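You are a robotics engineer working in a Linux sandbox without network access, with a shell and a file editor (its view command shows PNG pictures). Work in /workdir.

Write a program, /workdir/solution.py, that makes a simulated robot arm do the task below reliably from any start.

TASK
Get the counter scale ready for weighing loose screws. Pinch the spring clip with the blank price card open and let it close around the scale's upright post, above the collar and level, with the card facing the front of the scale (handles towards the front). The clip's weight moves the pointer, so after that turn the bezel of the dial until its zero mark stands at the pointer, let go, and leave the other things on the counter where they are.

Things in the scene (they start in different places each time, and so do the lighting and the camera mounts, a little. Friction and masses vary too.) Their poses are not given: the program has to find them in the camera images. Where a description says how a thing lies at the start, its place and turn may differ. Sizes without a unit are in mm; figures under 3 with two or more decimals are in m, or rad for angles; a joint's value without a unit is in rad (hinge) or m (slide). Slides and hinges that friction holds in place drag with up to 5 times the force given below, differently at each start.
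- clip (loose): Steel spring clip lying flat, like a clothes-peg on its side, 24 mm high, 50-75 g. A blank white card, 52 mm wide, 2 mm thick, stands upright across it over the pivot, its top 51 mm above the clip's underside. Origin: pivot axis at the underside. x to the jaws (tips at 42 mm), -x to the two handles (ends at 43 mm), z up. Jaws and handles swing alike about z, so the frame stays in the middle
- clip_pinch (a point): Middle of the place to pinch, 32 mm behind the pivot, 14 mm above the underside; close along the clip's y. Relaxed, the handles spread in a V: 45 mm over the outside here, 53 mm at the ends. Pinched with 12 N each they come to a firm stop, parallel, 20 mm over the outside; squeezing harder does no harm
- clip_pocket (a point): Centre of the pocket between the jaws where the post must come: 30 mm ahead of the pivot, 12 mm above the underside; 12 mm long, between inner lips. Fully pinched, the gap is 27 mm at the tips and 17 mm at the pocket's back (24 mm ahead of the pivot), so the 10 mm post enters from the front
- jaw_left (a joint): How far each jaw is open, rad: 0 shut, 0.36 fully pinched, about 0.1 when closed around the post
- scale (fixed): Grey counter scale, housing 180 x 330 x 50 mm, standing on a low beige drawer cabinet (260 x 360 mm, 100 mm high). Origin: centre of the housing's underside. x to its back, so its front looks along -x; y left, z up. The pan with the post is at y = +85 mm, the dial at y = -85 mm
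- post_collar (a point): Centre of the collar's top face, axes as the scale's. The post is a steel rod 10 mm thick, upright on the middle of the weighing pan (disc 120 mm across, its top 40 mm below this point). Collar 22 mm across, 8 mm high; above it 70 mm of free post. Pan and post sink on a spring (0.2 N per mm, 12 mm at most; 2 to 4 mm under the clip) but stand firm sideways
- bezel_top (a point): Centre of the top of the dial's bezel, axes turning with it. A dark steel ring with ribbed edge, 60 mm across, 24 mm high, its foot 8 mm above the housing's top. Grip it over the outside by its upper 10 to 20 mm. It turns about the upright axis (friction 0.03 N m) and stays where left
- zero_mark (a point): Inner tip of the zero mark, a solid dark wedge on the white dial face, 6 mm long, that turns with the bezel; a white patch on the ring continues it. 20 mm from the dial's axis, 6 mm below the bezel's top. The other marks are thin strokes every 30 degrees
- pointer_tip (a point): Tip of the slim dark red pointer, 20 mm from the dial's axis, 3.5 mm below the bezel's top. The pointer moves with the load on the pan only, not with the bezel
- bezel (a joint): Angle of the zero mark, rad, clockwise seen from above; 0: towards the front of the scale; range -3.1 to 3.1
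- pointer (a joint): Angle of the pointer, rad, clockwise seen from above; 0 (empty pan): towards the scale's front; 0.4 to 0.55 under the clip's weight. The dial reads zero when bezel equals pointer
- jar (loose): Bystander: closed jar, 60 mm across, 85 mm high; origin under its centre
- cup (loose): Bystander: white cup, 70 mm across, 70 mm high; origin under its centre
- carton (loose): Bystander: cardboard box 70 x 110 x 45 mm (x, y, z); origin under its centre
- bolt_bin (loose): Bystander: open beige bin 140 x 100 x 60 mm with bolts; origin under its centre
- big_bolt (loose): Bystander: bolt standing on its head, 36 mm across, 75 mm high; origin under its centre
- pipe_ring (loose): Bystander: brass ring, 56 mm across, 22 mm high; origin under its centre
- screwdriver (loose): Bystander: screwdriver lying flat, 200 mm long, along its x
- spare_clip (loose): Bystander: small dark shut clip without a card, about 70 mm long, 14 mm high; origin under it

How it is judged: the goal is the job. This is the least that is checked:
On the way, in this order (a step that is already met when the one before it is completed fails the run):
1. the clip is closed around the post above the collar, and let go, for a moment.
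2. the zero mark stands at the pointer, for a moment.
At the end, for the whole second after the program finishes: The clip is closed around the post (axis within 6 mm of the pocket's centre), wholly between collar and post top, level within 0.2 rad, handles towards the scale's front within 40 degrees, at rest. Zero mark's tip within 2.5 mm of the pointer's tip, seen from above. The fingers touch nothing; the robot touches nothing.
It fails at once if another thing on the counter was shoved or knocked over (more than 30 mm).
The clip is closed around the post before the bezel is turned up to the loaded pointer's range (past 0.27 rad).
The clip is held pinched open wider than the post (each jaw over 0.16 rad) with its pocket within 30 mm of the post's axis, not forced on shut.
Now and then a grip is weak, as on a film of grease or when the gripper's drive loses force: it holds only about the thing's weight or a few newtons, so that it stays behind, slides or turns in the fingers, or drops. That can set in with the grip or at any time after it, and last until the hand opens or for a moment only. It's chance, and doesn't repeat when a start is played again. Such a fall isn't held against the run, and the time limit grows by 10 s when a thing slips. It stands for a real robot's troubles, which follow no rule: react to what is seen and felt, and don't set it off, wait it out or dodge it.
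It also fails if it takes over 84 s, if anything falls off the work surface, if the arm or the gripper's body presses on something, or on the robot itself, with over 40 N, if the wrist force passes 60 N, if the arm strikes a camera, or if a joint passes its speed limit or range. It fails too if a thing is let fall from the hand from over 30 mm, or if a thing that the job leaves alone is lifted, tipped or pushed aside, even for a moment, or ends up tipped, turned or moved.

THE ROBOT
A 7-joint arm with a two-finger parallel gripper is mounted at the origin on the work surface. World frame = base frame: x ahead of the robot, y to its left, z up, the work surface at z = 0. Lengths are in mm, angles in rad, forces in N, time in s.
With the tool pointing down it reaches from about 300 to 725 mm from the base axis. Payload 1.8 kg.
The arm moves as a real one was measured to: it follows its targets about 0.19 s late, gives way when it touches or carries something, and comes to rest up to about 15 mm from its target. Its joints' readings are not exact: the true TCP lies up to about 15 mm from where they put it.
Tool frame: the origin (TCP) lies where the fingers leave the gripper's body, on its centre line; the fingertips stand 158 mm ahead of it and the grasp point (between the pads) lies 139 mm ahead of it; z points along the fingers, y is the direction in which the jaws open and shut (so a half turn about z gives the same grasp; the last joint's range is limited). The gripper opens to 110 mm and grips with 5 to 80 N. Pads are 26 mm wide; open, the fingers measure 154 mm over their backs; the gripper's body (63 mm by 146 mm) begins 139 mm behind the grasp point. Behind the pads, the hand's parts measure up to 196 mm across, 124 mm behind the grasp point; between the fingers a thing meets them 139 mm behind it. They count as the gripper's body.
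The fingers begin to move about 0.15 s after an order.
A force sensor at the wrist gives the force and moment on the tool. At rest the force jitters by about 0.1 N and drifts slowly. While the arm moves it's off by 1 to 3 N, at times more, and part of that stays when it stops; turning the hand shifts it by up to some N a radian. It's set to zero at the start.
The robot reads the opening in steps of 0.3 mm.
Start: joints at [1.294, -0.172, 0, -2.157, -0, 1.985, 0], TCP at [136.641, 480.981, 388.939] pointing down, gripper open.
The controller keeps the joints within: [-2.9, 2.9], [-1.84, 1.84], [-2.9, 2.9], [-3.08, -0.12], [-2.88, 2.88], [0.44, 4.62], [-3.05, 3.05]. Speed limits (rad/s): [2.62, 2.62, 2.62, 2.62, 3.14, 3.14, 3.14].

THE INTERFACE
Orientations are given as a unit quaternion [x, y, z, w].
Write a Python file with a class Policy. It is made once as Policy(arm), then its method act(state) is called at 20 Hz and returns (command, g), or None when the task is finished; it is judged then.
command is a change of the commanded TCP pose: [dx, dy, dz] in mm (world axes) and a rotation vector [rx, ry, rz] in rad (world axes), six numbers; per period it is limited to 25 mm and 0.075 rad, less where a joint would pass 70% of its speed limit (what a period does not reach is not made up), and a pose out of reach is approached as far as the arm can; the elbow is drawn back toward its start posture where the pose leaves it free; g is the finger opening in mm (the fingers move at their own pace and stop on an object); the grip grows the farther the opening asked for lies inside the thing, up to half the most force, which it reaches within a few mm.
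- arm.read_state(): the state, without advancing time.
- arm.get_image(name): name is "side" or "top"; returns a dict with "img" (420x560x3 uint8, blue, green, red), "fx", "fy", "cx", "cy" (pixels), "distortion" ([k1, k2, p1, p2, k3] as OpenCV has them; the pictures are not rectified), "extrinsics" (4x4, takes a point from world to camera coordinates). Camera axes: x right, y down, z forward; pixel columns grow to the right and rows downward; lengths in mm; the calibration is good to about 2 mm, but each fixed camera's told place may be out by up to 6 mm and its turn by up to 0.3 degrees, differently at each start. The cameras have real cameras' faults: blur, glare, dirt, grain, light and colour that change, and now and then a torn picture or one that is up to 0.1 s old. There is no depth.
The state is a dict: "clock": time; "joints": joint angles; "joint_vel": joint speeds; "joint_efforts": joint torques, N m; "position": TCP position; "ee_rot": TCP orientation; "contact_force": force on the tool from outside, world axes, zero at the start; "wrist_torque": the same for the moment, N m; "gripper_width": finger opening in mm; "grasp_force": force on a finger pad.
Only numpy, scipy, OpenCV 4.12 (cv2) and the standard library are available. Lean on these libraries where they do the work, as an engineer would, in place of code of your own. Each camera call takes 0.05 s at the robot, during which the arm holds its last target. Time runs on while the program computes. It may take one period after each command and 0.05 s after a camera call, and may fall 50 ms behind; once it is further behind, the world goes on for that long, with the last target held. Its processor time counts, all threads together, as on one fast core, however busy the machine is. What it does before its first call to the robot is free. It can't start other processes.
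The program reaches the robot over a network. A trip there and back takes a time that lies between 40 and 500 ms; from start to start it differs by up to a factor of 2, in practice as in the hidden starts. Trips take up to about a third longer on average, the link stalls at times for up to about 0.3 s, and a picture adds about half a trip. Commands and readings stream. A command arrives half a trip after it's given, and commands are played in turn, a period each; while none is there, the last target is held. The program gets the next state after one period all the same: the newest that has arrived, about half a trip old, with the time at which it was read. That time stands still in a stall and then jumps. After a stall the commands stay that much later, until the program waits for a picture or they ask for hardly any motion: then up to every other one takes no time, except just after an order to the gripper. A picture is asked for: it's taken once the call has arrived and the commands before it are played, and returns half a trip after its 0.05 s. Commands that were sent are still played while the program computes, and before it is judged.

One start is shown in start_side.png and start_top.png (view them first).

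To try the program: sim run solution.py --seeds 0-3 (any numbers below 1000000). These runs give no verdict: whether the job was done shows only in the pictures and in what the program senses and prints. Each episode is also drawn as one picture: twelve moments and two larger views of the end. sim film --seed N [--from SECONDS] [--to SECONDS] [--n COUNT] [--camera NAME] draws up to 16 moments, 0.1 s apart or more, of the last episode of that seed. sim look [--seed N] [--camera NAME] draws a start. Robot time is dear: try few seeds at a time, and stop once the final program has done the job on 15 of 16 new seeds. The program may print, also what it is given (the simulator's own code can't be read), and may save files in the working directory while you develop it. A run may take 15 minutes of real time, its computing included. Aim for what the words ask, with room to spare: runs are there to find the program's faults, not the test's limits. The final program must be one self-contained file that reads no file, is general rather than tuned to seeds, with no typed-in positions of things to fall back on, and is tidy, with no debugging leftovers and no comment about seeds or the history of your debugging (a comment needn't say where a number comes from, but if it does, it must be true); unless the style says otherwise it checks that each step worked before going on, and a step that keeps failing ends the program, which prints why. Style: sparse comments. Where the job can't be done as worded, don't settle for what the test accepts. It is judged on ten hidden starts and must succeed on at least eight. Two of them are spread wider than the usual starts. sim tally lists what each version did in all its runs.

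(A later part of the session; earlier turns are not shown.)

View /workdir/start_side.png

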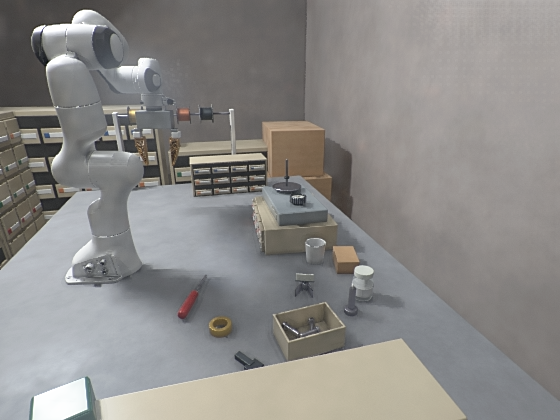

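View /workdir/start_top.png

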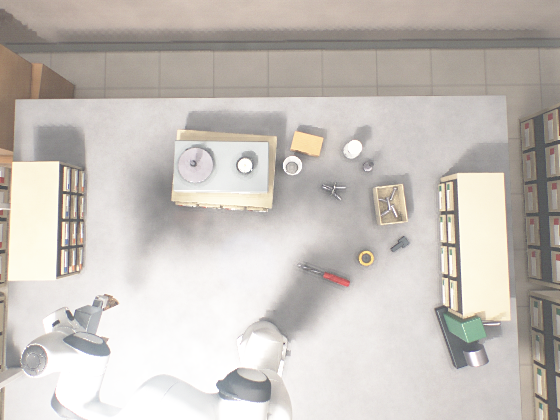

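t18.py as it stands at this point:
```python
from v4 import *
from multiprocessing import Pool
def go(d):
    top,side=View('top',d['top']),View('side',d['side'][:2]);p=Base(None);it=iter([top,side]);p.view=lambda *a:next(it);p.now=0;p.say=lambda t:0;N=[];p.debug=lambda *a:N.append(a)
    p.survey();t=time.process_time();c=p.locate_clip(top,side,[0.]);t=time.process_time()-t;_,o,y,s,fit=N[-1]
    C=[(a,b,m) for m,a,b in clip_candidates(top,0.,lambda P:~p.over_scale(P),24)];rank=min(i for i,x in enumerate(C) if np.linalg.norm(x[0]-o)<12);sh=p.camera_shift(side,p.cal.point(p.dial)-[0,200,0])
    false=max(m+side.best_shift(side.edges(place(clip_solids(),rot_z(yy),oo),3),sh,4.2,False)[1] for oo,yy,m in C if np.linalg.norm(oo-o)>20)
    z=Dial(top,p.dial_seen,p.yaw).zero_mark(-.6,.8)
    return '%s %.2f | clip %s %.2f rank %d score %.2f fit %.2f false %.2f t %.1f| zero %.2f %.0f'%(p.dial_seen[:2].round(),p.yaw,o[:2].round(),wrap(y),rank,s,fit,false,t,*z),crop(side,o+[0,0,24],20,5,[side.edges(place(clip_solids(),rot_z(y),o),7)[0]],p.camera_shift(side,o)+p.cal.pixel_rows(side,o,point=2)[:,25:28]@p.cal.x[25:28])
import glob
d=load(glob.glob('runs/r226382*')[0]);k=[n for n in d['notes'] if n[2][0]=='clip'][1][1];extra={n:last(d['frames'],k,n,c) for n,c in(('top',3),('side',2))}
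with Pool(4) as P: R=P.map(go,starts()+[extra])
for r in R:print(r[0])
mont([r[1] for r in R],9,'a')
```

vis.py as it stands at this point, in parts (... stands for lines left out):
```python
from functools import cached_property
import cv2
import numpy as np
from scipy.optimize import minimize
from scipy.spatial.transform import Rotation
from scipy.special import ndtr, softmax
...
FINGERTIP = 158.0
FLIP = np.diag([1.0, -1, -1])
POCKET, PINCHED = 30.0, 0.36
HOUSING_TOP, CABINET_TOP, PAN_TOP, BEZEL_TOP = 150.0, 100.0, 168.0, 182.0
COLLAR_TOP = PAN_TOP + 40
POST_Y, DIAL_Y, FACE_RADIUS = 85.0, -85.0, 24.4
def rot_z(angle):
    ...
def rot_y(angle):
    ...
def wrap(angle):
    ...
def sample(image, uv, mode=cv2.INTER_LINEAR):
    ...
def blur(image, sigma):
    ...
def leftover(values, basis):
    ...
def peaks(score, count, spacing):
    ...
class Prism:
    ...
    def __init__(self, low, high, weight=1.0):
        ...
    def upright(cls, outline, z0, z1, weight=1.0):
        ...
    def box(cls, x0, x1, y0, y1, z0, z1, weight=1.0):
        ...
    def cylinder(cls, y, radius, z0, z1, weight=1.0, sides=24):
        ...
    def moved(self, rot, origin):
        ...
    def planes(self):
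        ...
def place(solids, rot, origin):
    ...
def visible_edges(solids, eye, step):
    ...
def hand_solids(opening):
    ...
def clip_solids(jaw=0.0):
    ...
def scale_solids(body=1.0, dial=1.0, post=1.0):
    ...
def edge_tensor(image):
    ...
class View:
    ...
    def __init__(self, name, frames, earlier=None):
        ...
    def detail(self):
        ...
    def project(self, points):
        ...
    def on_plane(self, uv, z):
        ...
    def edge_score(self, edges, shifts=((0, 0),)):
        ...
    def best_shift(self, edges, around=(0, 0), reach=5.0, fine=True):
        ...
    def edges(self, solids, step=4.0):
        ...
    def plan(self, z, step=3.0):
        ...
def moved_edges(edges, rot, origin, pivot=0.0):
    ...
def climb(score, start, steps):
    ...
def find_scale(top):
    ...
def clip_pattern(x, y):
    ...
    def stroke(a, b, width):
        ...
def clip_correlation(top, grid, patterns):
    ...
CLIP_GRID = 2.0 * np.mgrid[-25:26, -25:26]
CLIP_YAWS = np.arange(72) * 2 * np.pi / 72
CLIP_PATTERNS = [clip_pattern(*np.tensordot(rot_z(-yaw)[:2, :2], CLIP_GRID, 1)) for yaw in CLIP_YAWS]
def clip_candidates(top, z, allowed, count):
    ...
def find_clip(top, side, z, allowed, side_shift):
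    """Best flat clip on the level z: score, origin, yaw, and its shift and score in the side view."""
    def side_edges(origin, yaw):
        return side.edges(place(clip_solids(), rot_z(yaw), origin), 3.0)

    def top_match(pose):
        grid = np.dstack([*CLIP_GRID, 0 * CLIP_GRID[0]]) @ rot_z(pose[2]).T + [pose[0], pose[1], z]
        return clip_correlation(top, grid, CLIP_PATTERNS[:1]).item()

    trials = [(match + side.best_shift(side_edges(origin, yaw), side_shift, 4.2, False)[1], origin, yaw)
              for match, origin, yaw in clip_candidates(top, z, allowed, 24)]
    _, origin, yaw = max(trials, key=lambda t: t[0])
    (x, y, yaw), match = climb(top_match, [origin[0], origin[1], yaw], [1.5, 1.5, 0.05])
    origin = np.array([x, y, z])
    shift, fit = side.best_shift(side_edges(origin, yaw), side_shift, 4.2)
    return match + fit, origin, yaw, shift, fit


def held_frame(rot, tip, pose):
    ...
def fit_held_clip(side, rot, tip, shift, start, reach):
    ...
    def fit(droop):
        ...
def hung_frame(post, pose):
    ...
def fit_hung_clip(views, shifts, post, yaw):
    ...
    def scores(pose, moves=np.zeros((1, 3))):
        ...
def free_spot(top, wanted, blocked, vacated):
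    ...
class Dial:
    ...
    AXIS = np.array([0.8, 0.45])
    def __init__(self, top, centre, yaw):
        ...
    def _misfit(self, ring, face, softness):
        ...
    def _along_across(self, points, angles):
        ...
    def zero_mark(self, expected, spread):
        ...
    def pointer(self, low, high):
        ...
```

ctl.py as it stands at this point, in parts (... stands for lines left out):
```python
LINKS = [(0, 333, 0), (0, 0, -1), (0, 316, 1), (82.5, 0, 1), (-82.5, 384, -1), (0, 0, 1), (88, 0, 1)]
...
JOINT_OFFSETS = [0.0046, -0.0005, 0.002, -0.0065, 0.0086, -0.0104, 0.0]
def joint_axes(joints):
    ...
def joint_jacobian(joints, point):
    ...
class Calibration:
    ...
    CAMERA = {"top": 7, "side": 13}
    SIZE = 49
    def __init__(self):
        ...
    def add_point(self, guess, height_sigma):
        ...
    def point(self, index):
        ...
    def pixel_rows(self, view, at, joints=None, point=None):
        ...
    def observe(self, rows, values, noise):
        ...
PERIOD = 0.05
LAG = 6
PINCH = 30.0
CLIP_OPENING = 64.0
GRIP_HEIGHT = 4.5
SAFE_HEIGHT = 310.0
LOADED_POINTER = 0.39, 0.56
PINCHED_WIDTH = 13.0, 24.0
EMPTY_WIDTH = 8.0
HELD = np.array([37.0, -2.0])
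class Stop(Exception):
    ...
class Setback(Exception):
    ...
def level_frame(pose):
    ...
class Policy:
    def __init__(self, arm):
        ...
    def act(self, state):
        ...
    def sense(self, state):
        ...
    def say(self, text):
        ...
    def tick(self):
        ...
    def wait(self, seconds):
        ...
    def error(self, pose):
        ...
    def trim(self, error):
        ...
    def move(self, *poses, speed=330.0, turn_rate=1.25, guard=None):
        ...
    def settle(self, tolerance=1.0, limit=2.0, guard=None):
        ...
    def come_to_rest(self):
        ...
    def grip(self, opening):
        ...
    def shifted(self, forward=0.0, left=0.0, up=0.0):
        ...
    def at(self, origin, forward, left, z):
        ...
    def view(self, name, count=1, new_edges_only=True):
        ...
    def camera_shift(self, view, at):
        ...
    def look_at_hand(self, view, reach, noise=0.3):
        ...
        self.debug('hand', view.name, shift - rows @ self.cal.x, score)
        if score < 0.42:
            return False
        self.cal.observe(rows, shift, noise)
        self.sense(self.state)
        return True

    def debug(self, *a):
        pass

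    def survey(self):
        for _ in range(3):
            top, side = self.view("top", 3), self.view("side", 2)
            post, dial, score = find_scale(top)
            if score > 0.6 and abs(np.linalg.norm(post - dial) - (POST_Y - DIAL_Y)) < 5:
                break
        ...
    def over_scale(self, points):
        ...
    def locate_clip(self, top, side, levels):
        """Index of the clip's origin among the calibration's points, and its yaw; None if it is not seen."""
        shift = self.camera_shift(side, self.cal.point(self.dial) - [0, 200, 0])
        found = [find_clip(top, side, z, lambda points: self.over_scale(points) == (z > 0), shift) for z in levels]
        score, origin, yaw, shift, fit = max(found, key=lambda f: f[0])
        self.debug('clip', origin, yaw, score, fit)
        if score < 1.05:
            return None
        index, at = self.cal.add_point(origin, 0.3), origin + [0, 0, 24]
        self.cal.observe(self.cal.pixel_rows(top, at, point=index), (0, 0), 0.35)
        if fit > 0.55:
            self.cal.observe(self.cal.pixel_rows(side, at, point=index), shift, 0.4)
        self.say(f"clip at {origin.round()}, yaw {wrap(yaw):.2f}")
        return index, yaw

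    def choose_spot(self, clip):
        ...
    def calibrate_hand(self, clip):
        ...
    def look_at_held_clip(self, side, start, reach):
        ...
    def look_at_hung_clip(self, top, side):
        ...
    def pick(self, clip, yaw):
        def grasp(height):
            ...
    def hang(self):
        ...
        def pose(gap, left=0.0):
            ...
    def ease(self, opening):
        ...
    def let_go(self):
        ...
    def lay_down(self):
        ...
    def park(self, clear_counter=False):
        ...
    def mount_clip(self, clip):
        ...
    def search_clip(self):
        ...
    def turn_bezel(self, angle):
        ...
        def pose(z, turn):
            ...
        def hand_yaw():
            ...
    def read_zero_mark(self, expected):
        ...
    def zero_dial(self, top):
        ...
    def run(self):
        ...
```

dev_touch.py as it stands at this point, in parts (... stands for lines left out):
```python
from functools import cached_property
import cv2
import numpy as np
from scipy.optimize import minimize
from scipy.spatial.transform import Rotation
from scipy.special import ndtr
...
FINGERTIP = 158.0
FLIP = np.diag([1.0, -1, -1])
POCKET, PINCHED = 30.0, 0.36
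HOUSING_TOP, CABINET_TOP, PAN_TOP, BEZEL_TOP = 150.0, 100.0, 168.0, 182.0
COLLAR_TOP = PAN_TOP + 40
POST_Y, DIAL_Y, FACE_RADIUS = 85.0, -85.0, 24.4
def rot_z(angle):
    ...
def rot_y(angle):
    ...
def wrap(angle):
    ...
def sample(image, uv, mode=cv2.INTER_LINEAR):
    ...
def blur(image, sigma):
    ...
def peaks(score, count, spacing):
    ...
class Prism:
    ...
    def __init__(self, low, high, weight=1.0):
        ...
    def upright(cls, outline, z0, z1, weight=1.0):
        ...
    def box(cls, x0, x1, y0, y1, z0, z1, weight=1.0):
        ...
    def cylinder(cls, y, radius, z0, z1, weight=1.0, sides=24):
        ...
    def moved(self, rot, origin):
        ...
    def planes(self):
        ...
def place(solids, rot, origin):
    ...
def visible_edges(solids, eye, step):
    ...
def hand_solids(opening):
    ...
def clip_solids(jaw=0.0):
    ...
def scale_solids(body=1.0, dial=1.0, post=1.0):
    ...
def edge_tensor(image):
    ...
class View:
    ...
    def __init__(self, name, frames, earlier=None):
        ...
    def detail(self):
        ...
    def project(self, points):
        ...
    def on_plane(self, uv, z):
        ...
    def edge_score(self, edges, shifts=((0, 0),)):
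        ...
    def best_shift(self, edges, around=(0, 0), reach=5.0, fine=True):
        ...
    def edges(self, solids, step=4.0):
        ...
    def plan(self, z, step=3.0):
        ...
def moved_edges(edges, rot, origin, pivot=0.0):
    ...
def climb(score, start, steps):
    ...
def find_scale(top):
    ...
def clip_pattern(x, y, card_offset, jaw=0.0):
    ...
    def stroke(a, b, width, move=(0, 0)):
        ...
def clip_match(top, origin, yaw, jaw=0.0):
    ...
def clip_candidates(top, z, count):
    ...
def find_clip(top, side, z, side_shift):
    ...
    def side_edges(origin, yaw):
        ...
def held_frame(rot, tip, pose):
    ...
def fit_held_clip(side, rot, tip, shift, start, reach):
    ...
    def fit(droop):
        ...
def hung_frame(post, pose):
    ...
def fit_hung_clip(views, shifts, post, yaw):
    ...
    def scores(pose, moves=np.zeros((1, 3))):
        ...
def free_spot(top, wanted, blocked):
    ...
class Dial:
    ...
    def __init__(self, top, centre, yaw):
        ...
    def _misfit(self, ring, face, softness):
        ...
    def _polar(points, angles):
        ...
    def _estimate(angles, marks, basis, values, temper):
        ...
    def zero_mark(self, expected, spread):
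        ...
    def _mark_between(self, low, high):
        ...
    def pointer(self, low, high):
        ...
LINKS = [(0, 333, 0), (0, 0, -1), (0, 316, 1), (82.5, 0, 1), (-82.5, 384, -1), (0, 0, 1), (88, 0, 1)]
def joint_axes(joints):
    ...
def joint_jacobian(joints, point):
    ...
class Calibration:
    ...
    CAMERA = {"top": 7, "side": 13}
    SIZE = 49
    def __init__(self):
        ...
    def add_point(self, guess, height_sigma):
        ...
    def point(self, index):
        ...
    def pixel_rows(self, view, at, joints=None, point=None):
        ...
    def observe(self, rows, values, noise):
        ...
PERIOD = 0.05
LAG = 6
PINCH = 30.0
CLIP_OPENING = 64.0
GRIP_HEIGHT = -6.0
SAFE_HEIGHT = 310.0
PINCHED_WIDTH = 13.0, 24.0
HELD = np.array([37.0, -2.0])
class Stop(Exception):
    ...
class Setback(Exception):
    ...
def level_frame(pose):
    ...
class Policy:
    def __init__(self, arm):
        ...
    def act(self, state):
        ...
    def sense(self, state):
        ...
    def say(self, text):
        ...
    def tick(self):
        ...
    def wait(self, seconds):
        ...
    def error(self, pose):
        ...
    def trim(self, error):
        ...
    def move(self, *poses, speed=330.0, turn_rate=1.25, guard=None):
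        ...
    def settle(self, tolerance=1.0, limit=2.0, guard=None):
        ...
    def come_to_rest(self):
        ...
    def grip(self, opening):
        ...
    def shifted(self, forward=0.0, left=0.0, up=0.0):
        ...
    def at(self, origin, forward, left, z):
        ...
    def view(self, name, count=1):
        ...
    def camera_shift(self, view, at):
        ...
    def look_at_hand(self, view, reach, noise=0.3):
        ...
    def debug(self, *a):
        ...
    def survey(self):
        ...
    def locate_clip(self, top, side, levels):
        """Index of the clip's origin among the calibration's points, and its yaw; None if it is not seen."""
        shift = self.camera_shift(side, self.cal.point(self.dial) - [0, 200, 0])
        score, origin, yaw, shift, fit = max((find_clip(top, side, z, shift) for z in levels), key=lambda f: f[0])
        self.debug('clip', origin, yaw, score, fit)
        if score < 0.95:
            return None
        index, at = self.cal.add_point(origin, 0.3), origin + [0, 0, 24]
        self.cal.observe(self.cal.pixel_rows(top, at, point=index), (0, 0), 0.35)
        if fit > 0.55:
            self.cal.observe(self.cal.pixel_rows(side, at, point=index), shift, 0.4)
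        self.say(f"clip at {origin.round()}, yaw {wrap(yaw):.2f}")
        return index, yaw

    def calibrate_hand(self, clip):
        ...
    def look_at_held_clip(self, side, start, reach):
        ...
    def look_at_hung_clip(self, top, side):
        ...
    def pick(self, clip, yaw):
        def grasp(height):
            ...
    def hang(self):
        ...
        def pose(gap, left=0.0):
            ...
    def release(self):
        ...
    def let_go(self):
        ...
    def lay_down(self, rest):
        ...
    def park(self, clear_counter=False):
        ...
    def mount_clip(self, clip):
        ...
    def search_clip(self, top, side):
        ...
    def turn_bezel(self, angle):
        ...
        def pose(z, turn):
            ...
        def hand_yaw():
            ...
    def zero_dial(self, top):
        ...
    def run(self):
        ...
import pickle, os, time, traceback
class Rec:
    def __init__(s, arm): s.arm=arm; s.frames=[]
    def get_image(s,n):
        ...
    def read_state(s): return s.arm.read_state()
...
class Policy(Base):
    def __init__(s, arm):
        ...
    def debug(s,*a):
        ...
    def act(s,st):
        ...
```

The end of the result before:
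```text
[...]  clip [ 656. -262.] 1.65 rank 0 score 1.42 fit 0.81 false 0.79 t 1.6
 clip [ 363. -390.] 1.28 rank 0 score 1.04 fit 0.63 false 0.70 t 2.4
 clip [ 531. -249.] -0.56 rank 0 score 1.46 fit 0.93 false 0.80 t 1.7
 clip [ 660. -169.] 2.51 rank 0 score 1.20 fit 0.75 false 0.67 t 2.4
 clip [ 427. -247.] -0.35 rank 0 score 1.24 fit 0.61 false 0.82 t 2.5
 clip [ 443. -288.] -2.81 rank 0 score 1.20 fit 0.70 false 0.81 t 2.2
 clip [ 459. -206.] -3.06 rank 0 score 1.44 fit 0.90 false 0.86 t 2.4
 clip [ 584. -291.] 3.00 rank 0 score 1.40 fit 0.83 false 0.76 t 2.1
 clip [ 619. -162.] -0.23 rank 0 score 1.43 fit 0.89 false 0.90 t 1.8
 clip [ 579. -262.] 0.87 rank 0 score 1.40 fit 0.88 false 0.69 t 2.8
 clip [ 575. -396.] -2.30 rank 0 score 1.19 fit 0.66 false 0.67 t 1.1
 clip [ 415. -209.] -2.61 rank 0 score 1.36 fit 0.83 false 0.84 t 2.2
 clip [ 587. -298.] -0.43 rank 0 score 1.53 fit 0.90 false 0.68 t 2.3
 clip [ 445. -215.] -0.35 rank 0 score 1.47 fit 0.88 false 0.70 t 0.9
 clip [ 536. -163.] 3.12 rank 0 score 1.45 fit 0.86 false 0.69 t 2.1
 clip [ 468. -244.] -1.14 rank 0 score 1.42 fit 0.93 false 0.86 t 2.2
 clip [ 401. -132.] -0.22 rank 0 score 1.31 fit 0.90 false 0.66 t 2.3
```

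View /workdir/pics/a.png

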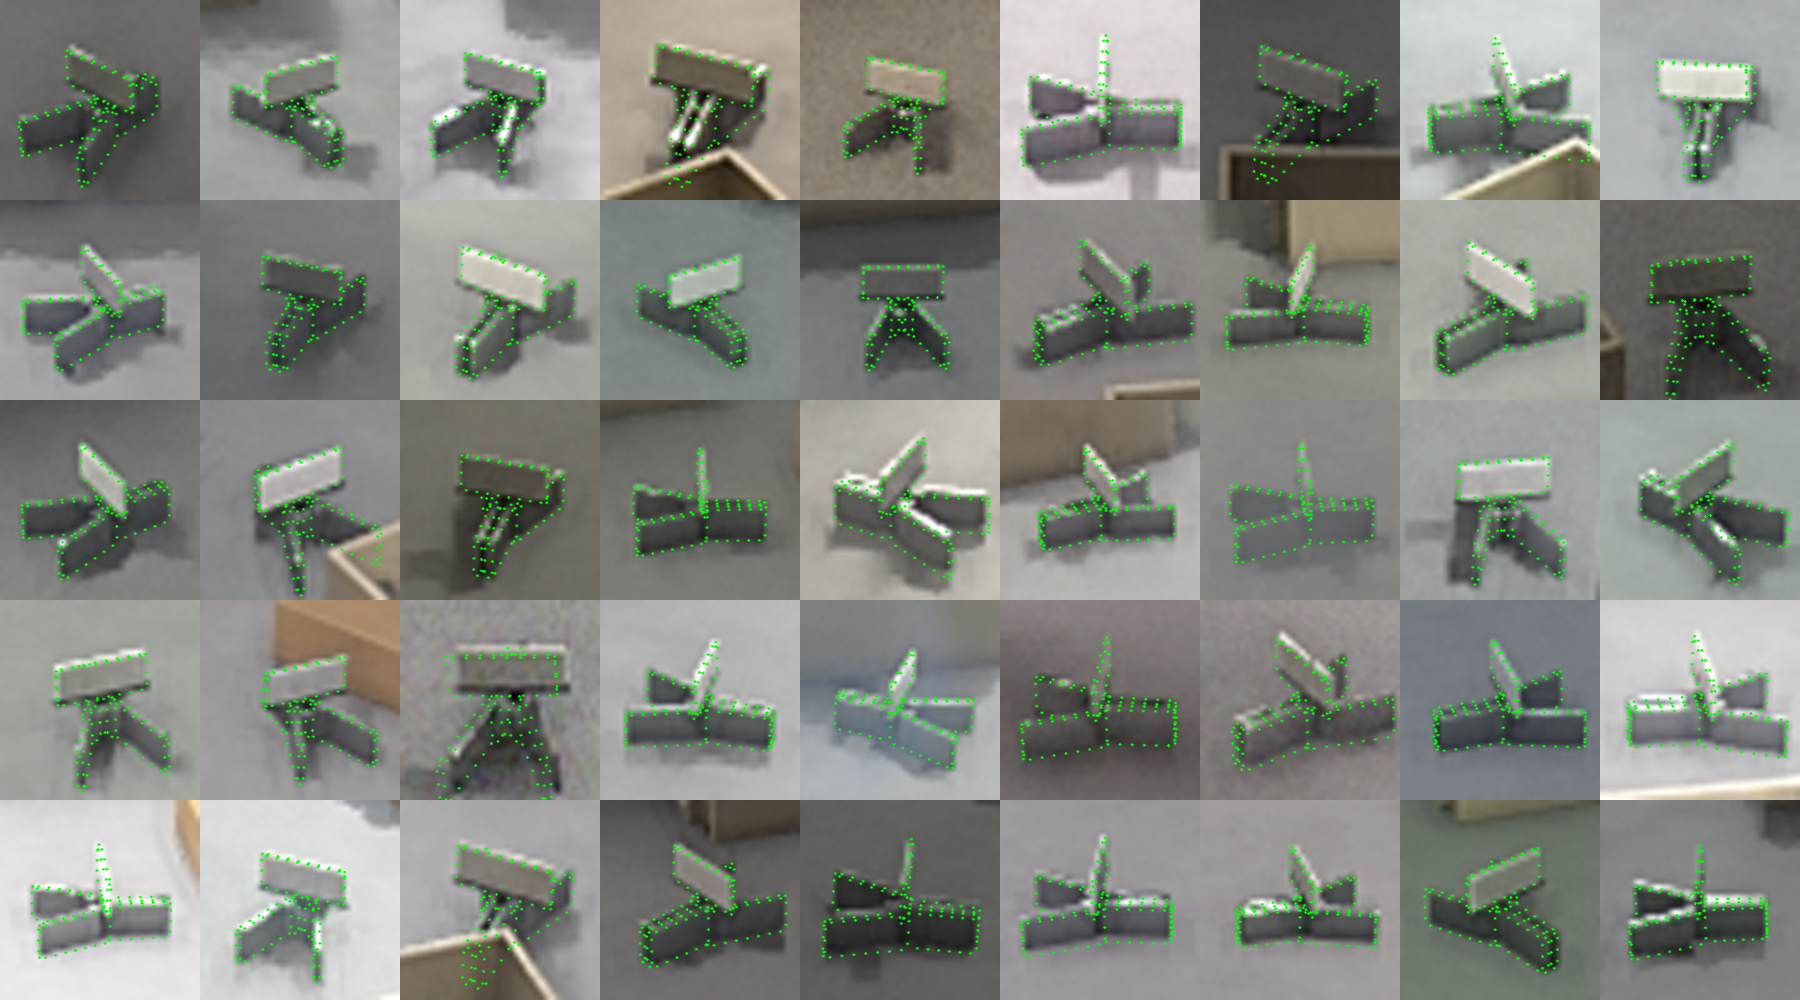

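```bash
cd /workdir; python3 - <<'E'
s=open('vis.py').read()
s=s.replace("side_edges(origin, yaw), side_shift, 4.2","side_edges(origin, yaw), side_shift(origin), 4.2")
open('vis.py','w').write(s)
s=open('ctl.py').read()
s=s.replace("        shift = self.camera_shift(side, self.cal.point(self.dial) - [0, 200, 0])\n","""        def side_shift(origin):
            return self.camera_shift(side, top.on_plane(top.project(origin) - self.camera_shift(top, origin), origin[2])
                                     ) + side.project(top.on_plane(top.project(origin) - self.camera_shift(top, origin), origin[2])) - side.project(origin)

""".replace("""            return self.camera_shift(side, top.on_plane(top.project(origin) - self.camera_shift(top, origin), origin[2])
                                     ) + side.project(top.on_plane(top.project(origin) - self.camera_shift(top, origin), origin[2])) - side.project(origin)
""","""            true = top.on_plane(top.project(origin) - self.camera_shift(top, origin), origin[2])
            return side.project(true) + self.camera_shift(side, true) - side.project(origin)
"""))
s=s.replace("== (z > 0), shift) for z","== (z > 0), side_shift) for z").replace("if score < 1.05:","if score < 0.95:")
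open('ctl.py','w').write(s)
E
cat > build.py <<'E'
import re
head='''"""Clip the price card to the scale's post, then turn the bezel's zero mark to the pointer.

Things and the hand are found by fitting their shapes to both cameras; the same fits calibrate
the cameras against the arm. Units are mm, rad, N and s.
"""
'''
s=head+open('vis.py').read()+open('ctl.py').read()
open('dev.py','w').write(s+open('devtail.py').read())
s=s.replace("    def debug(self, *a):\n        pass\n\n","")
s=re.sub(r'(?m)^ *self\.debug\(.*\n','',s)
open('solution.py','w').write(s)
E
python3 build.py; python3 t18.py | cut -d'|' -f2 | awk '{print $(NF-6),$(NF-4)}' | tr '\n' ';'; echo; awk 'length>120{print FILENAME": "FNR": "length}' solution.py; cat solution.py
```

```text
1.44 0.81;1.32 0.81;1.32 0.80;1.08 0.64;1.30 0.76;1.40 0.90;1.17 0.59;1.23 0.80;1.40 0.84;1.28 0.82;1.27 0.79;1.24 0.85;1.49 0.96;1.25 0.76;1.25 0.80;1.51 0.88;1.44 0.96;1.20 0.79;1.41 0.89;1.28 0.74;1.23 0.77;1.25 0.87;1.35 0.83;1.25 0.79;1.31 0.79;1.28 0.78;1.29 0.87;1.33 0.76;1.42 0.81;1.04 0.63;1.46 0.93;1.20 0.75;1.24 0.60;1.20 0.70;1.44 0.90;1.40 0.83;1.43 0.89;1.40 0.87;1.19 0.66;1.36 0.84;1.53 0.90;1.48 0.88;1.45 0.85;1.42 0.93;1.31 0.89;
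solution.py: 516: 125
solution.py: 918: 121
"""Clip the price card to the scale's post, then turn the bezel's zero mark to the pointer.

Things and the hand are found by fitting their shapes to both cameras; the same fits calibrate
the cameras against the arm. Units are mm, rad, N and s.
"""
from functools import cached_property

import cv2
import numpy as np
from scipy.optimize import minimize
from scipy.spatial.transform import Rotation
from scipy.special import ndtr, softmax

cv2.setNumThreads(1)

FINGERTIP = 158.0
FLIP = np.diag([1.0, -1, -1])
POCKET, PINCHED = 30.0, 0.36
HOUSING_TOP, CABINET_TOP, PAN_TOP, BEZEL_TOP = 150.0, 100.0, 168.0, 182.0
COLLAR_TOP = PAN_TOP + 40
POST_Y, DIAL_Y, FACE_RADIUS = 85.0, -85.0, 24.4


def rot_z(angle):
    c, s = np.cos(angle), np.sin(angle)
    return np.array([[c, -s, 0], [s, c, 0], [0, 0, 1.0]])


def rot_y(angle):
    return Rotation.from_rotvec([0, angle, 0]).as_matrix()


def wrap(angle):
    return (angle + np.pi) % (2 * np.pi) - np.pi


def sample(image, uv, mode=cv2.INTER_LINEAR):
    return cv2.remap(image, np.asarray(uv, np.float32), None, mode, borderMode=cv2.BORDER_REPLICATE)


def blur(image, sigma):
    return cv2.GaussianBlur(image, (0, 0), sigma)


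def leftover(values, basis):
    """What remains of each row of values after a least-squares fit of the basis."""
    return values - (basis @ np.linalg.lstsq(basis, values.T)[0]).T


def peaks(score, count, spacing):
    top = score >= cv2.dilate(score, np.ones((spacing, spacing), np.uint8))
    return np.argwhere(top)[np.argsort(-score[top])[:count]]


# ---------------------------------------------------------------- shapes

class Prism:
    """Convex solid between two parallel rings of corners."""

    def __init__(self, low, high, weight=1.0):
        self.low, self.high, self.weight = np.array(low, float), np.array(high, float), weight

    @classmethod
    def upright(cls, outline, z0, z1, weight=1.0):
        return cls([(x, y, z0) for x, y in outline], [(x, y, z1) for x, y in outline], weight)

    @classmethod
    def box(cls, x0, x1, y0, y1, z0, z1, weight=1.0):
        return cls.upright([(x0, y0), (x1, y0), (x1, y1), (x0, y1)], z0, z1, weight)

    @classmethod
    def cylinder(cls, y, radius, z0, z1, weight=1.0, sides=24):
        turns = np.arange(sides) * 2 * np.pi / sides
        return cls.upright(np.c_[radius * np.cos(turns), y + radius * np.sin(turns)], z0, z1, weight)

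    def moved(self, rot, origin):
        return Prism(self.low @ rot.T + origin, self.high @ rot.T + origin, self.weight)

    def planes(self):
        low, high = self.low, self.high
        cap = np.cross(low[1] - low[0], low[2] - low[1])
        normals = np.vstack([np.cross(np.roll(low, -1, 0) - low, high - low), cap, cap])
        on = np.vstack([low, low[0], high[0]])
        normals *= np.sign(np.sum(normals * (on - (low + high).mean(0) / 2), 1))[:, None]
        normals /= np.linalg.norm(normals, axis=1)[:, None]
        return normals, np.sum(normals * on, 1)


def place(solids, rot, origin):
    return [s.moved(rot, origin) for s in solids]


def visible_edges(solids, eye, step):
    """Points along the edges seen from the eye, with their directions and weights."""
    planes = [s.planes() for s in solids]
    found = []
    for owner, (solid, (normals, offsets)) in enumerate(zip(solids, planes)):
        n = len(solid.low)
        i = np.arange(n)
        starts = np.vstack([solid.low, solid.high, solid.low])
        spans = np.vstack([np.roll(solid.low, -1, 0), np.roll(solid.high, -1, 0), solid.high]) - starts
        a, b = np.r_[i, i, i], np.r_[[n] * n, [n + 1] * n, (i - 1) % n]
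        front = normals @ eye > offsets
        crease = front[a] & front[b] & (np.sum(normals[a] * normals[b], 1) < 0.7)
        lengths = np.linalg.norm(spans, axis=1)
        seen = np.linalg.norm(np.cross(spans, eye - starts), axis=1) / np.linalg.norm(eye - starts, axis=1)
        weights = solid.weight * ((front[a] != front[b]) + 0.4 * crease) * seen
        counts = np.where(weights > 0, np.ceil(seen / step), 0).astype(int)
        edge = np.repeat(np.arange(3 * n), counts)
        along = (np.arange(len(edge)) - np.repeat(np.cumsum(counts) - counts, counts) + 0.5) / counts[edge]
        found.append(np.c_[starts[edge] + along[:, None] * spans[edge], spans[edge] / lengths[edge, None],
                           weights[edge] / counts[edge], np.full(len(edge), owner)])
    found = np.vstack(found)
    points = found[:, :3]
    keep = np.ones(len(points), bool)
    for owner, (normals, offsets) in enumerate(planes):
        slope = (eye - points) @ normals.T + 1e-9
        reach = (offsets - 0.2 - points @ normals.T) / slope
        enter = np.where(slope < 0, reach, 0).max(1).clip(0)
        keep &= (enter > np.where(slope > 0, reach, 1).min(1)) | (found[:, 7] == owner)
    return points[keep], found[keep, 3:6], found[keep, 6]


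def hand_solids(opening):
    profile = [(0, 31), (40.5, 37.5), (36, 75), (25, 107), (14.5, 132), (3, 155), (0, 155)]
    solids = [Prism.box(-23, 23, -72, 72, -71.5, -1, 0.5)]
    for side in (-1, 1):
        solids.append(Prism(*[[(x, side * (opening / 2 + y), z) for y, z in profile] for x in (-12.3, 12.3)]))
        solids.append(Prism.box(-13.5, 13.5, side * (opening / 2 + 12), side * (opening / 2 + 41.5), 13, 37.5, 0.7))
    return solids


def clip_solids(jaw=0.0):
    solids = [Prism.box(-1, 1, -26, 26, 28.5, 51)]
    for side in (-1, 1):
        handle = [(0, 6.5), (0, 9.7), (-48.5, 9.7), (-48.5, 6.5)]
        for outline, turn in ((handle, jaw - 0.36), ([(0, 2), (0, 7), (42, 5.5), (42, 1)], jaw)):
            plate = Prism.upright([(x, side * y) for x, y in outline], 0, 23)
            solids.append(plate.moved(rot_z(side * turn), np.zeros(3)))
    return solids


def scale_solids(body=1.0, dial=1.0, post=1.0):
    return [Prism.box(-130, 130, -180, 180, 0, CABINET_TOP, 0.0),
            Prism.box(-90, 90, -165, 165, CABINET_TOP, HOUSING_TOP, 0.6 * body),
            Prism.cylinder(DIAL_Y, 30, BEZEL_TOP - 24, BEZEL_TOP, dial),
            Prism.cylinder(POST_Y, 60, PAN_TOP - 5, PAN_TOP, max(body, 0.3 * post)),
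            Prism.cylinder(POST_Y, 11, COLLAR_TOP - 8, COLLAR_TOP, post, 12),
            Prism.cylinder(POST_Y, 5, PAN_TOP, COLLAR_TOP + 70, post, 12)]


# ---------------------------------------------------------------- pictures

def edge_tensor(image):
    """Colour gradient tensor (xx, xy, yy)."""
    grey = image @ np.full((3, 1), 1 / 3, np.float32)
    smooth = blur(np.dstack([grey, 1.5 * blur(image - grey, 0.7)]), 0.5)
    gx, gy = (cv2.Scharr(smooth, -1, dx, 1 - dx) / 32 for dx in (1, 0))
    return np.dstack([np.einsum("ijk,ijk->ij", a, b) for a, b in ((gx, gx), (gx, gy), (gy, gy))])


class View:
    """Frames from one camera, merged and rectified. Given an earlier view, only new edges count."""

    def __init__(self, name, frames, earlier=None):
        first = frames[0]
        self.name = name
        matrix = np.array([[first["fx"], 0, first["cx"]], [0, first["fy"], first["cy"]], [0, 0, 1]])
        extrinsics = np.array(first["extrinsics"])[:3]
        self.projection = matrix @ extrinsics
        self.eye = -extrinsics[:, :3].T @ extrinsics[:, 3]
        stack = np.array([f["img"] for f in frames], np.float32)
        image = stack.mean(0)
        if len(frames) > 2:
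            # a torn frame is outvoted
            spread = stack.max(0) - stack.min(0) > 40
            image[spread] = np.median(stack[:, spread], 0)
        if np.any(first["distortion"]):
            grid = cv2.initUndistortRectifyMap(matrix, np.array(first["distortion"]), None, matrix,
                                               image.shape[1::-1], cv2.CV_32FC2)[0]
            image = sample(image, grid, cv2.INTER_CUBIC)
        self.image = image
        self.grey = image @ np.full(3, 1 / 3, np.float32)
        tensor = edge_tensor(image)
        energy = tensor[..., 0] + tensor[..., 2]
        contrast = (blur(energy, 2.0) + 3 * np.median(energy[::4, ::4]) + 1)[..., None]
        self.tensors = [tensor / contrast]
        if earlier is not None:
            gain = np.median((image[::4, ::4] + 5) / (earlier.image[::4, ::4].clip(0) + 5), (0, 1))
            self.tensors.append(edge_tensor(image - gain * earlier.image) / contrast)

    @cached_property
    def detail(self):
        detail = blur(self.grey, 0.5) - blur(self.grey, 3.0)
        return detail / np.sqrt(blur(detail ** 2, 5.0) + 8 * np.median(detail ** 2) + 1)

    def project(self, points):
        uvw = np.asarray(points) @ self.projection[:, :3].T + self.projection[:, 3]
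        return uvw[..., :2] / uvw[..., 2:]

    def on_plane(self, uv, z):
        ray = np.insert(np.asarray(uv, float), 2, 1, axis=-1) @ np.linalg.inv(self.projection[:, :3]).T
        return self.eye + ray * (z - self.eye[2]) / ray[..., 2:]

    def edge_score(self, edges, shifts=((0, 0),)):
        """How well the picture's edges follow the model's, for each shift in pixels."""
        points, directions, weights = edges
        uv = self.project(points)
        along = self.project(points + directions) - uv
        tx, ty = (along / np.linalg.norm(along, axis=1)[:, None]).T.astype(np.float32)
        strengths = []
        for tensor in self.tensors:
            xx, xy, yy = np.moveaxis(sample(tensor, uv + np.asarray(shifts)[:, None], cv2.INTER_CUBIC), 2, 0)
            across = (xx * ty * ty - 2 * xy * tx * ty + yy * tx * tx).clip(0)
            strengths.append(np.sqrt(across) - 0.6 * np.sqrt((xx + yy - across).clip(0)))
        return np.min(strengths, 0) @ weights / weights.sum()

    def best_shift(self, edges, around=(0, 0), reach=5.0, fine=True):
        shift = np.array(around, float)
        for half, step in ((reach, 0.7), (0.6, 0.15))[:1 + fine]:
            ticks = np.arange(-round(half / step), round(half / step) + 1) * step
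            shifts = shift + np.stack(np.meshgrid(ticks, ticks), -1).reshape(-1, 2)
            scores = self.edge_score(edges, shifts)
            shift = shifts[scores.argmax()]
        return shift, scores.max()

    def edges(self, solids, step=4.0):
        return visible_edges(solids, self.eye, step)

    def plan(self, z, step=3.0):
        """World points of a grid over the reachable counter at height z."""
        x, y = np.meshgrid(np.arange(180, 850, step), np.arange(-620, 620, step), indexing="ij")
        return np.dstack([x, y, np.full(x.shape, z)])


def moved_edges(edges, rot, origin, pivot=0.0):
    return (edges[0] - pivot) @ rot.T + origin, edges[1] @ rot.T, edges[2]


def climb(score, start, steps):
    start, steps = np.array(start, float), np.array(steps, float)
    simplex = np.vstack([np.zeros(len(steps)), np.eye(len(steps))])
    best = minimize(lambda u: -score(start + u * steps), simplex[0], method="Nelder-Mead",
                    options=dict(initial_simplex=simplex, xatol=0.05, fatol=1e-3, maxfev=60 * len(steps)))
    return start + best.x * steps, -best.fun


def find_scale(top):
    """Post and dial (feet at z = 0) as the top camera has them, and the fit's score."""
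    grid = top.plan(BEZEL_TOP)
    radius = 3 * np.hypot(*np.mgrid[-10:11, -10:11])
    template = blur(np.where(radius < 25, 1.0, np.where(radius < 31, -0.4, 0)).astype(np.float32), 0.7)
    match = cv2.matchTemplate(sample(top.grey, top.project(grid)), template, cv2.TM_CCOEFF_NORMED)
    housing, pan = scale_solids()[1], scale_solids()[3]
    face = Prism.cylinder(DIAL_Y, FACE_RADIUS, BEZEL_TOP - 3.1, BEZEL_TOP - 3)
    to_dial, trials = np.array([0, DIAL_Y, 0]), []
    for i, j in peaks(match, 6, 15):
        dial = grid[i + 10, j + 10] * [1, 1, 0]
        edges = top.edges(place([housing, pan, face], np.eye(3), dial - to_dial), 8.0)
        for yaw in np.arange(-1.5, 1.5, 0.015):
            trials.append((top.edge_score(moved_edges(edges, rot_z(yaw), dial, dial))[0], yaw, dial))
    score, yaw, dial = max(trials, key=lambda t: t[0])
    origin, centres = dial - rot_z(yaw) @ to_dial, []
    for solid, y in ((pan, POST_Y), (face, DIAL_Y)):
        shift, _ = top.best_shift(top.edges([solid.moved(rot_z(yaw), origin)], 2.0), reach=1.4)
        z = solid.high[0, 2]
        centres.append(top.on_plane(top.project(origin + rot_z(yaw) @ [0, y, z]) + shift, z) * [1, 1, 0])
    return centres[0], centres[1], score


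def clip_pattern(x, y):
    """The clip's body and its card from above, in its own frame: bright edges in a halo of shade."""
    def stroke(a, b, width):
        px, py, (dx, dy) = x - a[0], y - a[1], np.subtract(b, a)
        u = ((px * dx + py * dy) / (dx * dx + dy * dy)).clip(0, 1)
        return np.exp(-((px - u * dx) ** 2 + (py - u * dy) ** 2) / (2 * width ** 2))

    light, shade = 0, 0
    for side in (-1, 1):
        for a, b, gain in (((-10, 12.4 * side), (-40, 23.7 * side), 1.0), ((8, 4.5 * side), (40, 4.5 * side), 0.7)):
            light = light + gain * stroke(a, b, 1.9)
            shade = np.maximum(shade, stroke(a, b, 6.0))
    body = light - 0.45 * shade - 0.15 * stroke((-15, 0), (10, 0), 9.0)
    card = stroke((0, -25), (0, 25), 1.9) - 0.35 * stroke((0, -25), (0, 25), 5.0)
    return body.astype(np.float32), card.astype(np.float32)


def clip_correlation(top, grid, patterns):
    """For each pattern, its normalised correlation with the top view over a grid of points under the clip."""
    levels = [sample(top.detail, top.project(grid + [0, 0, z]), cv2.INTER_CUBIC) for z in (24, 48)]
    spread = np.sqrt(cv2.matchTemplate(levels[0] ** 2, np.ones_like(patterns[0][0]), cv2.TM_CCORR).clip(0) + 1)
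    return np.array([sum(cv2.matchTemplate(level, part, cv2.TM_CCORR) for level, part in zip(levels, pattern))
                     / (spread * np.linalg.norm(pattern)) for pattern in patterns])


CLIP_GRID = 2.0 * np.mgrid[-25:26, -25:26]
CLIP_YAWS = np.arange(72) * 2 * np.pi / 72
CLIP_PATTERNS = [clip_pattern(*np.tensordot(rot_z(-yaw)[:2, :2], CLIP_GRID, 1)) for yaw in CLIP_YAWS]


def clip_candidates(top, z, allowed, count):
    grid = top.plan(z, 2.0)
    scores = clip_correlation(top, grid, CLIP_PATTERNS)
    origins = grid[25:-25, 25:-25]
    return [(scores[:, i, j].max(), origins[i, j], CLIP_YAWS[scores[:, i, j].argmax()])
            for i, j in peaks(np.where(allowed(origins), scores.max(0), -1), count, 9)]


def find_clip(top, side, z, allowed, side_shift):
    """Best flat clip on the level z: score, origin, yaw, and its shift and score in the side view."""
    def side_edges(origin, yaw):
        return side.edges(place(clip_solids(), rot_z(yaw), origin), 3.0)

    def top_match(pose):
< truncated lines 318-719 >
...t, noise in ((self.dial, BEZEL_TOP, body, 0.3), (self.post, COLLAR_TOP, rod, (0.25, 0.6))):
            at = self.cal.points[index] + [0, 0, z]
            self.cal.observe(self.cal.pixel_rows(top, at, point=index), (0, 0), 0.2)
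            self.cal.observe(self.cal.pixel_rows(side, at, point=index), shift, noise)
        self.say(f"scale at {origin[:2].round()}, yaw {self.yaw:.2f}")
        return top, side

    def over_scale(self, points):
        local = (points - self.cal.point(self.dial)) @ rot_z(self.yaw) + [0, DIAL_Y, 0]
        return np.all(np.abs(local[..., :2]) < [145, 190], axis=-1)

    def locate_clip(self, top, side, levels):
        """Index of the clip's origin among the calibration's points, and its yaw; None if it is not seen."""
        def side_shift(origin):
            true = top.on_plane(top.project(origin) - self.camera_shift(top, origin), origin[2])
            return side.project(true) + self.camera_shift(side, true) - side.project(origin)

        found = [find_clip(top, side, z, lambda points: self.over_scale(points) == (z > 0), side_shift) for z in levels]
        score, origin, yaw, shift, fit = max(found, key=lambda f: f[0])
        if score < 0.95:
            return None
        index, at = self.cal.add_point(origin, 0.3), origin + [0, 0, 24]
        self.cal.observe(self.cal.pixel_rows(top, at, point=index), (0, 0), 0.35)
        if fit > 0.55:
            self.cal.observe(self.cal.pixel_rows(side, at, point=index), shift, 0.4)
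        self.say(f"clip at {origin.round()}, yaw {wrap(yaw):.2f}")
        return index, yaw

    def choose_spot(self, clip):
        """A clear place beside the scale, to inspect the clip over and to set it down on."""
        wanted = self.cal.point(self.dial) + rot_z(self.yaw) @ [-125, -215, 0]
        return free_spot(self.start_views["top"], wanted, self.over_scale,
                         lambda points: np.linalg.norm(points - self.cal.point(clip), axis=-1) < 62)

    def calibrate_hand(self, clip):
        """Show the tilted hand to both cameras over the post and over the clip."""
        self.opening = 80.0
        for point, z, reach in ((self.post, 320, 7.0), (clip, 200, 4.9)):
            x, y, _ = self.cal.point(point)
            bearing, radius = np.arctan2(y, x), np.clip(np.hypot(x, y) - 40, 510, 640)
            missing = ["top", "side"]
            for turn, rise in ((0, 0), (-0.15, 30), (0.15, 50)):
                yield from self.move(np.r_[rot_z(bearing + turn) @ [radius, 0, z + rise], bearing + turn, 0.55])
                yield from self.come_to_rest()
                missing = [name for name in missing if not self.look_at_hand(self.view(name), reach)]
                if not missing:
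                    break
            else:
                raise Stop(f"the hand can't be made out in the {missing[0]} picture")

    def look_at_held_clip(self, side, start, reach):
        """The clip's place in the hand (forward, up), unless it is seen to droop."""
        (level, pose), (droop, low) = fit_held_clip(side, self.rot, self.tip, self.camera_shift(side, self.tip),
                                                    start, reach)
        if droop > max(0.17, level + 0.07):
            raise Setback(f"the clip has turned in the fingers by {low[2]:.1f} rad")
        return pose if level > 0.3 else np.r_[start, 0]

    def look_at_hung_clip(self, top, side):
        """The clip's pose on the post, or None if it isn't there."""
        post = self.cal.point(self.post)
        shifts = [self.camera_shift(view, post + [0, 0, COLLAR_TOP]) for view in (top, side)]
        pose, score = fit_hung_clip((top, side), shifts, post, self.yaw)
        return pose if score > 0.15 else None

    # ------------------------------------------------------------ the clip

    def pick(self, clip, yaw):
        def grasp(height):
            ends = self.cal.point(clip) - 43 * rot_z(yaw)[:, 0]
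            bearing = np.arctan2(ends[1], ends[0])
            # the last joint stops short of a half turn; the clip swings into line as it is pinched
            hand = bearing + np.clip(wrap(yaw - bearing), -2.93, 2.93)
            return np.r_[ends + (43 - PINCH) * rot_z(hand)[:, 0] + [0, 0, height], hand, 0]

        self.opening = CLIP_OPENING
        above = grasp(120)
        if self.pose[2] > 250:
            over = above[:2] * min(1, 640 / np.linalg.norm(above[:2]))
            yield from self.move(np.r_[over, max(SAFE_HEIGHT, above[2]), above[3:]], above)
        else:
            yield from self.move(above)
        yield from self.settle(4.0)
        self.look_at_hand(self.view("side"), 2.8)
        if not (yield from self.move(grasp(38), speed=120, guard=8)):
            raise Setback("the fingers met something over the clip")
        yield from self.settle(1.5, guard=6)
        if (yield from self.move(grasp(GRIP_HEIGHT + 3), speed=45, guard=6)):
            self.pose = grasp(GRIP_HEIGHT)
            yield from self.settle(1.8, 1.2, guard=4)
        elif self.tip[2] > grasp(10)[2]:
            raise Setback("the fingers met something on the way down to the clip")
        yield from self.grip(0.0)
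        if not PINCHED_WIDTH[0] < self.width < PINCHED_WIDTH[1]:
            raise Setback(f"the handles did not close to their stop (opening {self.width:.0f} mm)")
        self.carrying = True
        yield from self.move(self.shifted(up=155 if self.pose[2] < 100 else 120), speed=220)

    def hang(self):
        stage = self.at(self.spot, -20, 0, 125)
        yield from self.move(np.r_[stage[:2], self.pose[2], stage[3:]], stage)
        yield from self.come_to_rest()
        side = self.view("side", 2)
        self.look_at_hand(side, 2.1)
        held = self.look_at_held_clip(side, HELD, 12)

        def pose(gap, left=0.0):
            pocket = held[0] + POCKET - 1
            return self.at(self.cal.point(self.post), -pocket - gap, left, COLLAR_TOP + 17 - held[1] + POCKET * held[2])

        yield from self.move(self.shifted(up=90), pose(65, -90), pose(34))
        yield from self.settle(2.0)
        side = self.view("side")
        self.look_at_hand(side, 1.4, (0.3, 0.8))
        self.look_at_held_clip(side, held[:2], 3)
        for left in (0.0, 7.0, -7.0):
            if left:
                yield from self.move(pose(30, left), speed=80)
                yield from self.settle(2.0)
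            if (yield from self.move(pose(4, left), speed=35, guard=5)):
                break
            self.say("a jaw met the post")
            yield from self.move(pose(30, left), speed=80)
        else:
            raise Setback("the jaws keep meeting the post")
        self.pose = pose(0, left)
        yield from self.settle(1.2, 1.5, guard=4)
        self.look_at_held_clip(self.view("side"), held[:2], 3)
        self.carrying = False
        yield from self.ease(46.5)
        if self.state["grasp_force"] > 1.5:
            # jaws that had shut on the post would no longer spread the handles this far
            yield from self.grip(0.0)
            self.carrying = True
            raise Setback("the post is not between the jaws")
        yield from self.grip(CLIP_OPENING)
        yield from self.move(self.shifted(forward=-25, up=80), speed=200)

    def ease(self, opening):
        """Open slowly, so that the clip's spring keeps its handles against the pads."""
        for self.opening in np.arange(self.width, opening, 1.6):
            yield from self.tick()
        yield from self.grip(opening)

    def let_go(self):
        """After a setback: leave the clip somewhere safe if it is still held, and lift the open hand."""
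        held, self.carrying = self.carrying, False
        yield from self.come_to_rest()
        ahead, aside, _ = (self.cal.point(self.post) - self.tip) @ rot_z(self.pose[3])
        at_post = self.tip[2] > PAN_TOP and np.hypot(ahead, aside) < 130
        shut_on_post = at_post and ahead < HELD[0] + 38 and self.width > 28
        if held and self.width > EMPTY_WIDTH and not shut_on_post:
            if at_post:
                yield from self.move(self.shifted(forward=-35, up=10), self.shifted(forward=-70, up=55), speed=150)
            yield from self.lay_down()
        if EMPTY_WIDTH < self.width < 50:
            yield from self.ease(50.0)
        if self.width > EMPTY_WIDTH:
            yield from self.grip(CLIP_OPENING)
        yield from self.move(self.shifted(up=max(40, 110 - self.pose[2])), speed=200)

    def lay_down(self):
        """Set the clip down in a backward arc, which levels it if it hangs from the fingers."""
        start = self.at(self.spot, 25, 0, 88)
        height = max(self.pose[2], 160)
        yield from self.move(np.r_[self.pose[:2], height, self.pose[3:]], np.r_[start[:2], height, start[3:]])
        if self.width < EMPTY_WIDTH:
            return
        yield from self.move(start, speed=200)
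        yield from self.settle(4.0, 1.0, guard=8)
        if self.width < 36:
            yield from self.ease(36.0)
        arc = ((25, 68), (-15, 60), (-42, 45), (-57, 25), (-62, GRIP_HEIGHT + 1))
        yield from self.move(*[self.at(self.spot, forward, 0, z) for forward, z in arc], speed=80, guard=15)

    def park(self, clear_counter=False):
        """Take the arm out of the cameras' view of the scale, or of the whole counter."""
        rest = self.at(self.cal.point(self.post), -230, 40, SAFE_HEIGHT)
        rest[:2] *= max(1, 380 / np.linalg.norm(rest[:2]))
        if clear_counter:
            rest = np.r_[rot_z(1.25) @ [480, 0, SAFE_HEIGHT], 0.8, 0]
        rise = [np.r_[self.pose[:2], SAFE_HEIGHT, self.pose[3:]]] if self.pose[2] < 280 else []
        yield from self.move(*rise, rest)
        yield from self.wait(0.2)

    def mount_clip(self, clip):
        """Hang the clip and confirm it; returns the top view that did so."""
        for _ in range(4):
            try:
                yield from self.pick(*clip)
                yield from self.hang()
                yield from self.park()
            except Setback as reason:
                self.say(reason)
                yield from self.let_go()
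                yield from self.park(clear_counter=True)
            top, side = self.view("top", 4), self.view("side", 2)
            pose = self.look_at_hung_clip(top, side)
            if pose is None:
                self.say("the clip is not on the post")
                clip = yield from self.search_clip()
                continue
            self.say(f"clip on the post: pivot {pose[0]:.1f} mm from it, {pose[1] - COLLAR_TOP:.0f} mm over the collar, "
                     f"turned {pose[2] - self.yaw:.2f}, drooping {pose[3]:.2f}")
            off = np.abs(pose - [POCKET, COLLAR_TOP + 20, self.yaw, 0])
            if np.all(off < [6, 30, 0.5, 0.17]):
                return top
            clip = self.cal.add_point(hung_frame(self.cal.point(self.post), pose)[1], 0.3), pose[2]
        raise Stop("the clip would not stay on the post")

    def search_clip(self):
        for _ in range(2):
            top, side = self.view("top", 3, False), self.view("side", 2, False)
            for levels in ([0.0], [CABINET_TOP, HOUSING_TOP, PAN_TOP - 3]):
                clip = self.locate_clip(top, side, levels)
                if clip:
                    return clip
            yield from self.park(clear_counter=True)
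        raise Stop("the clip is not seen lying flat with its card up")

    # ------------------------------------------------------------ the bezel

    def turn_bezel(self, angle):
        """Turn the bezel clockwise by the angle; returns how far the hand turned while it held."""
        def pose(z, turn):
            return self.at(self.cal.point(self.dial), 0, 0, z) + [0, 0, 0, turn, 0]

        def hand_yaw():
            return np.arctan2(self.rot[1, 0], self.rot[0, 0])

        self.opening = 80.0
        entry = self.at(self.cal.point(self.dial), -90, 30, 290)
        yield from self.move(entry, pose(BEZEL_TOP + 18, angle / 2))
        yield from self.settle(2.0, guard=8)
        self.look_at_hand(self.view("side"), 1.4, (0.3, 0.6))
        turned = 0.0
        if (yield from self.move(pose(BEZEL_TOP - 15, angle / 2), speed=55, guard=7)):
            yield from self.settle(1.5, 1.0, guard=5)
            yield from self.grip(40.0)
            if abs(self.width - 59) < 6:
                first = hand_yaw()
                yield from self.move(self.pose - [0, 0, 0, angle, 0], turn_rate=0.8)
                yield from self.wait(LAG * PERIOD)
                for _ in range(25):
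                    error = wrap(first - angle - hand_yaw())
                    if abs(self.state["joint_vel"][6]) < 0.05:
                        if abs(error) < 0.008:
                            break
                        self.bias[5] += 0.12 * error
                    yield from self.tick()
                turned = angle + wrap(first - angle - hand_yaw())
            yield from self.grip(80.0)
        yield from self.move(self.shifted(up=50), entry, speed=250)
        return turned

    def read_zero_mark(self, expected):
        """Read the mark with the arm parked, and again from afar if the arm's shadow hides it."""
        readings = []
        for clear_counter in (False, True):
            yield from self.park(clear_counter)
            top = self.view("top", 4)
            readings.append((*Dial(top, self.dial_seen, self.yaw).zero_mark(expected, 0.3), top))
            if readings[-1][1] > 5:
                break
        angle, _, top = max(readings, key=lambda reading: reading[1])
        return angle, top

    def zero_dial(self, top):
        """Bring the zero mark to the pointer and confirm it; returns the top view that did so."""
        dials = [Dial(view, self.dial_seen, self.yaw) for view in (top, self.start_views["top"])]
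        pointer = dials[0].pointer(*LOADED_POINTER)
        zero, _ = max((dial.zero_mark(-0.6, 0.8) for dial in dials), key=lambda reading: reading[1])
        self.say(f"pointer at {pointer:.3f}, zero mark at {zero:.3f}")
        for _ in range(4):
            zero += yield from self.turn_bezel(pointer - zero)
            seen, top = yield from self.read_zero_mark(zero)
            self.say(f"zero mark expected at {zero:.3f}, seen at {seen:.3f}")
            # the hand's turn is a second measurement, unless the bezel slipped in the fingers
            zero = (zero + seen) / 2 if abs(seen - zero) < 0.06 else seen
            if abs(zero - pointer) < 0.035:
                return top
        raise Stop("the zero mark would not come to the pointer")

    def run(self):
        clip = self.locate_clip(*self.survey(), [0.0]) or (yield from self.search_clip())
        self.spot = self.choose_spot(clip[0])
        yield from self.calibrate_hand(clip[0])
        top = yield from self.mount_clip(clip)
        top = yield from self.zero_dial(top)
        if self.look_at_hung_clip(top, self.view("side", 2)) is None:
            raise Stop("the clip is no longer on the post")
        self.say("done")
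```

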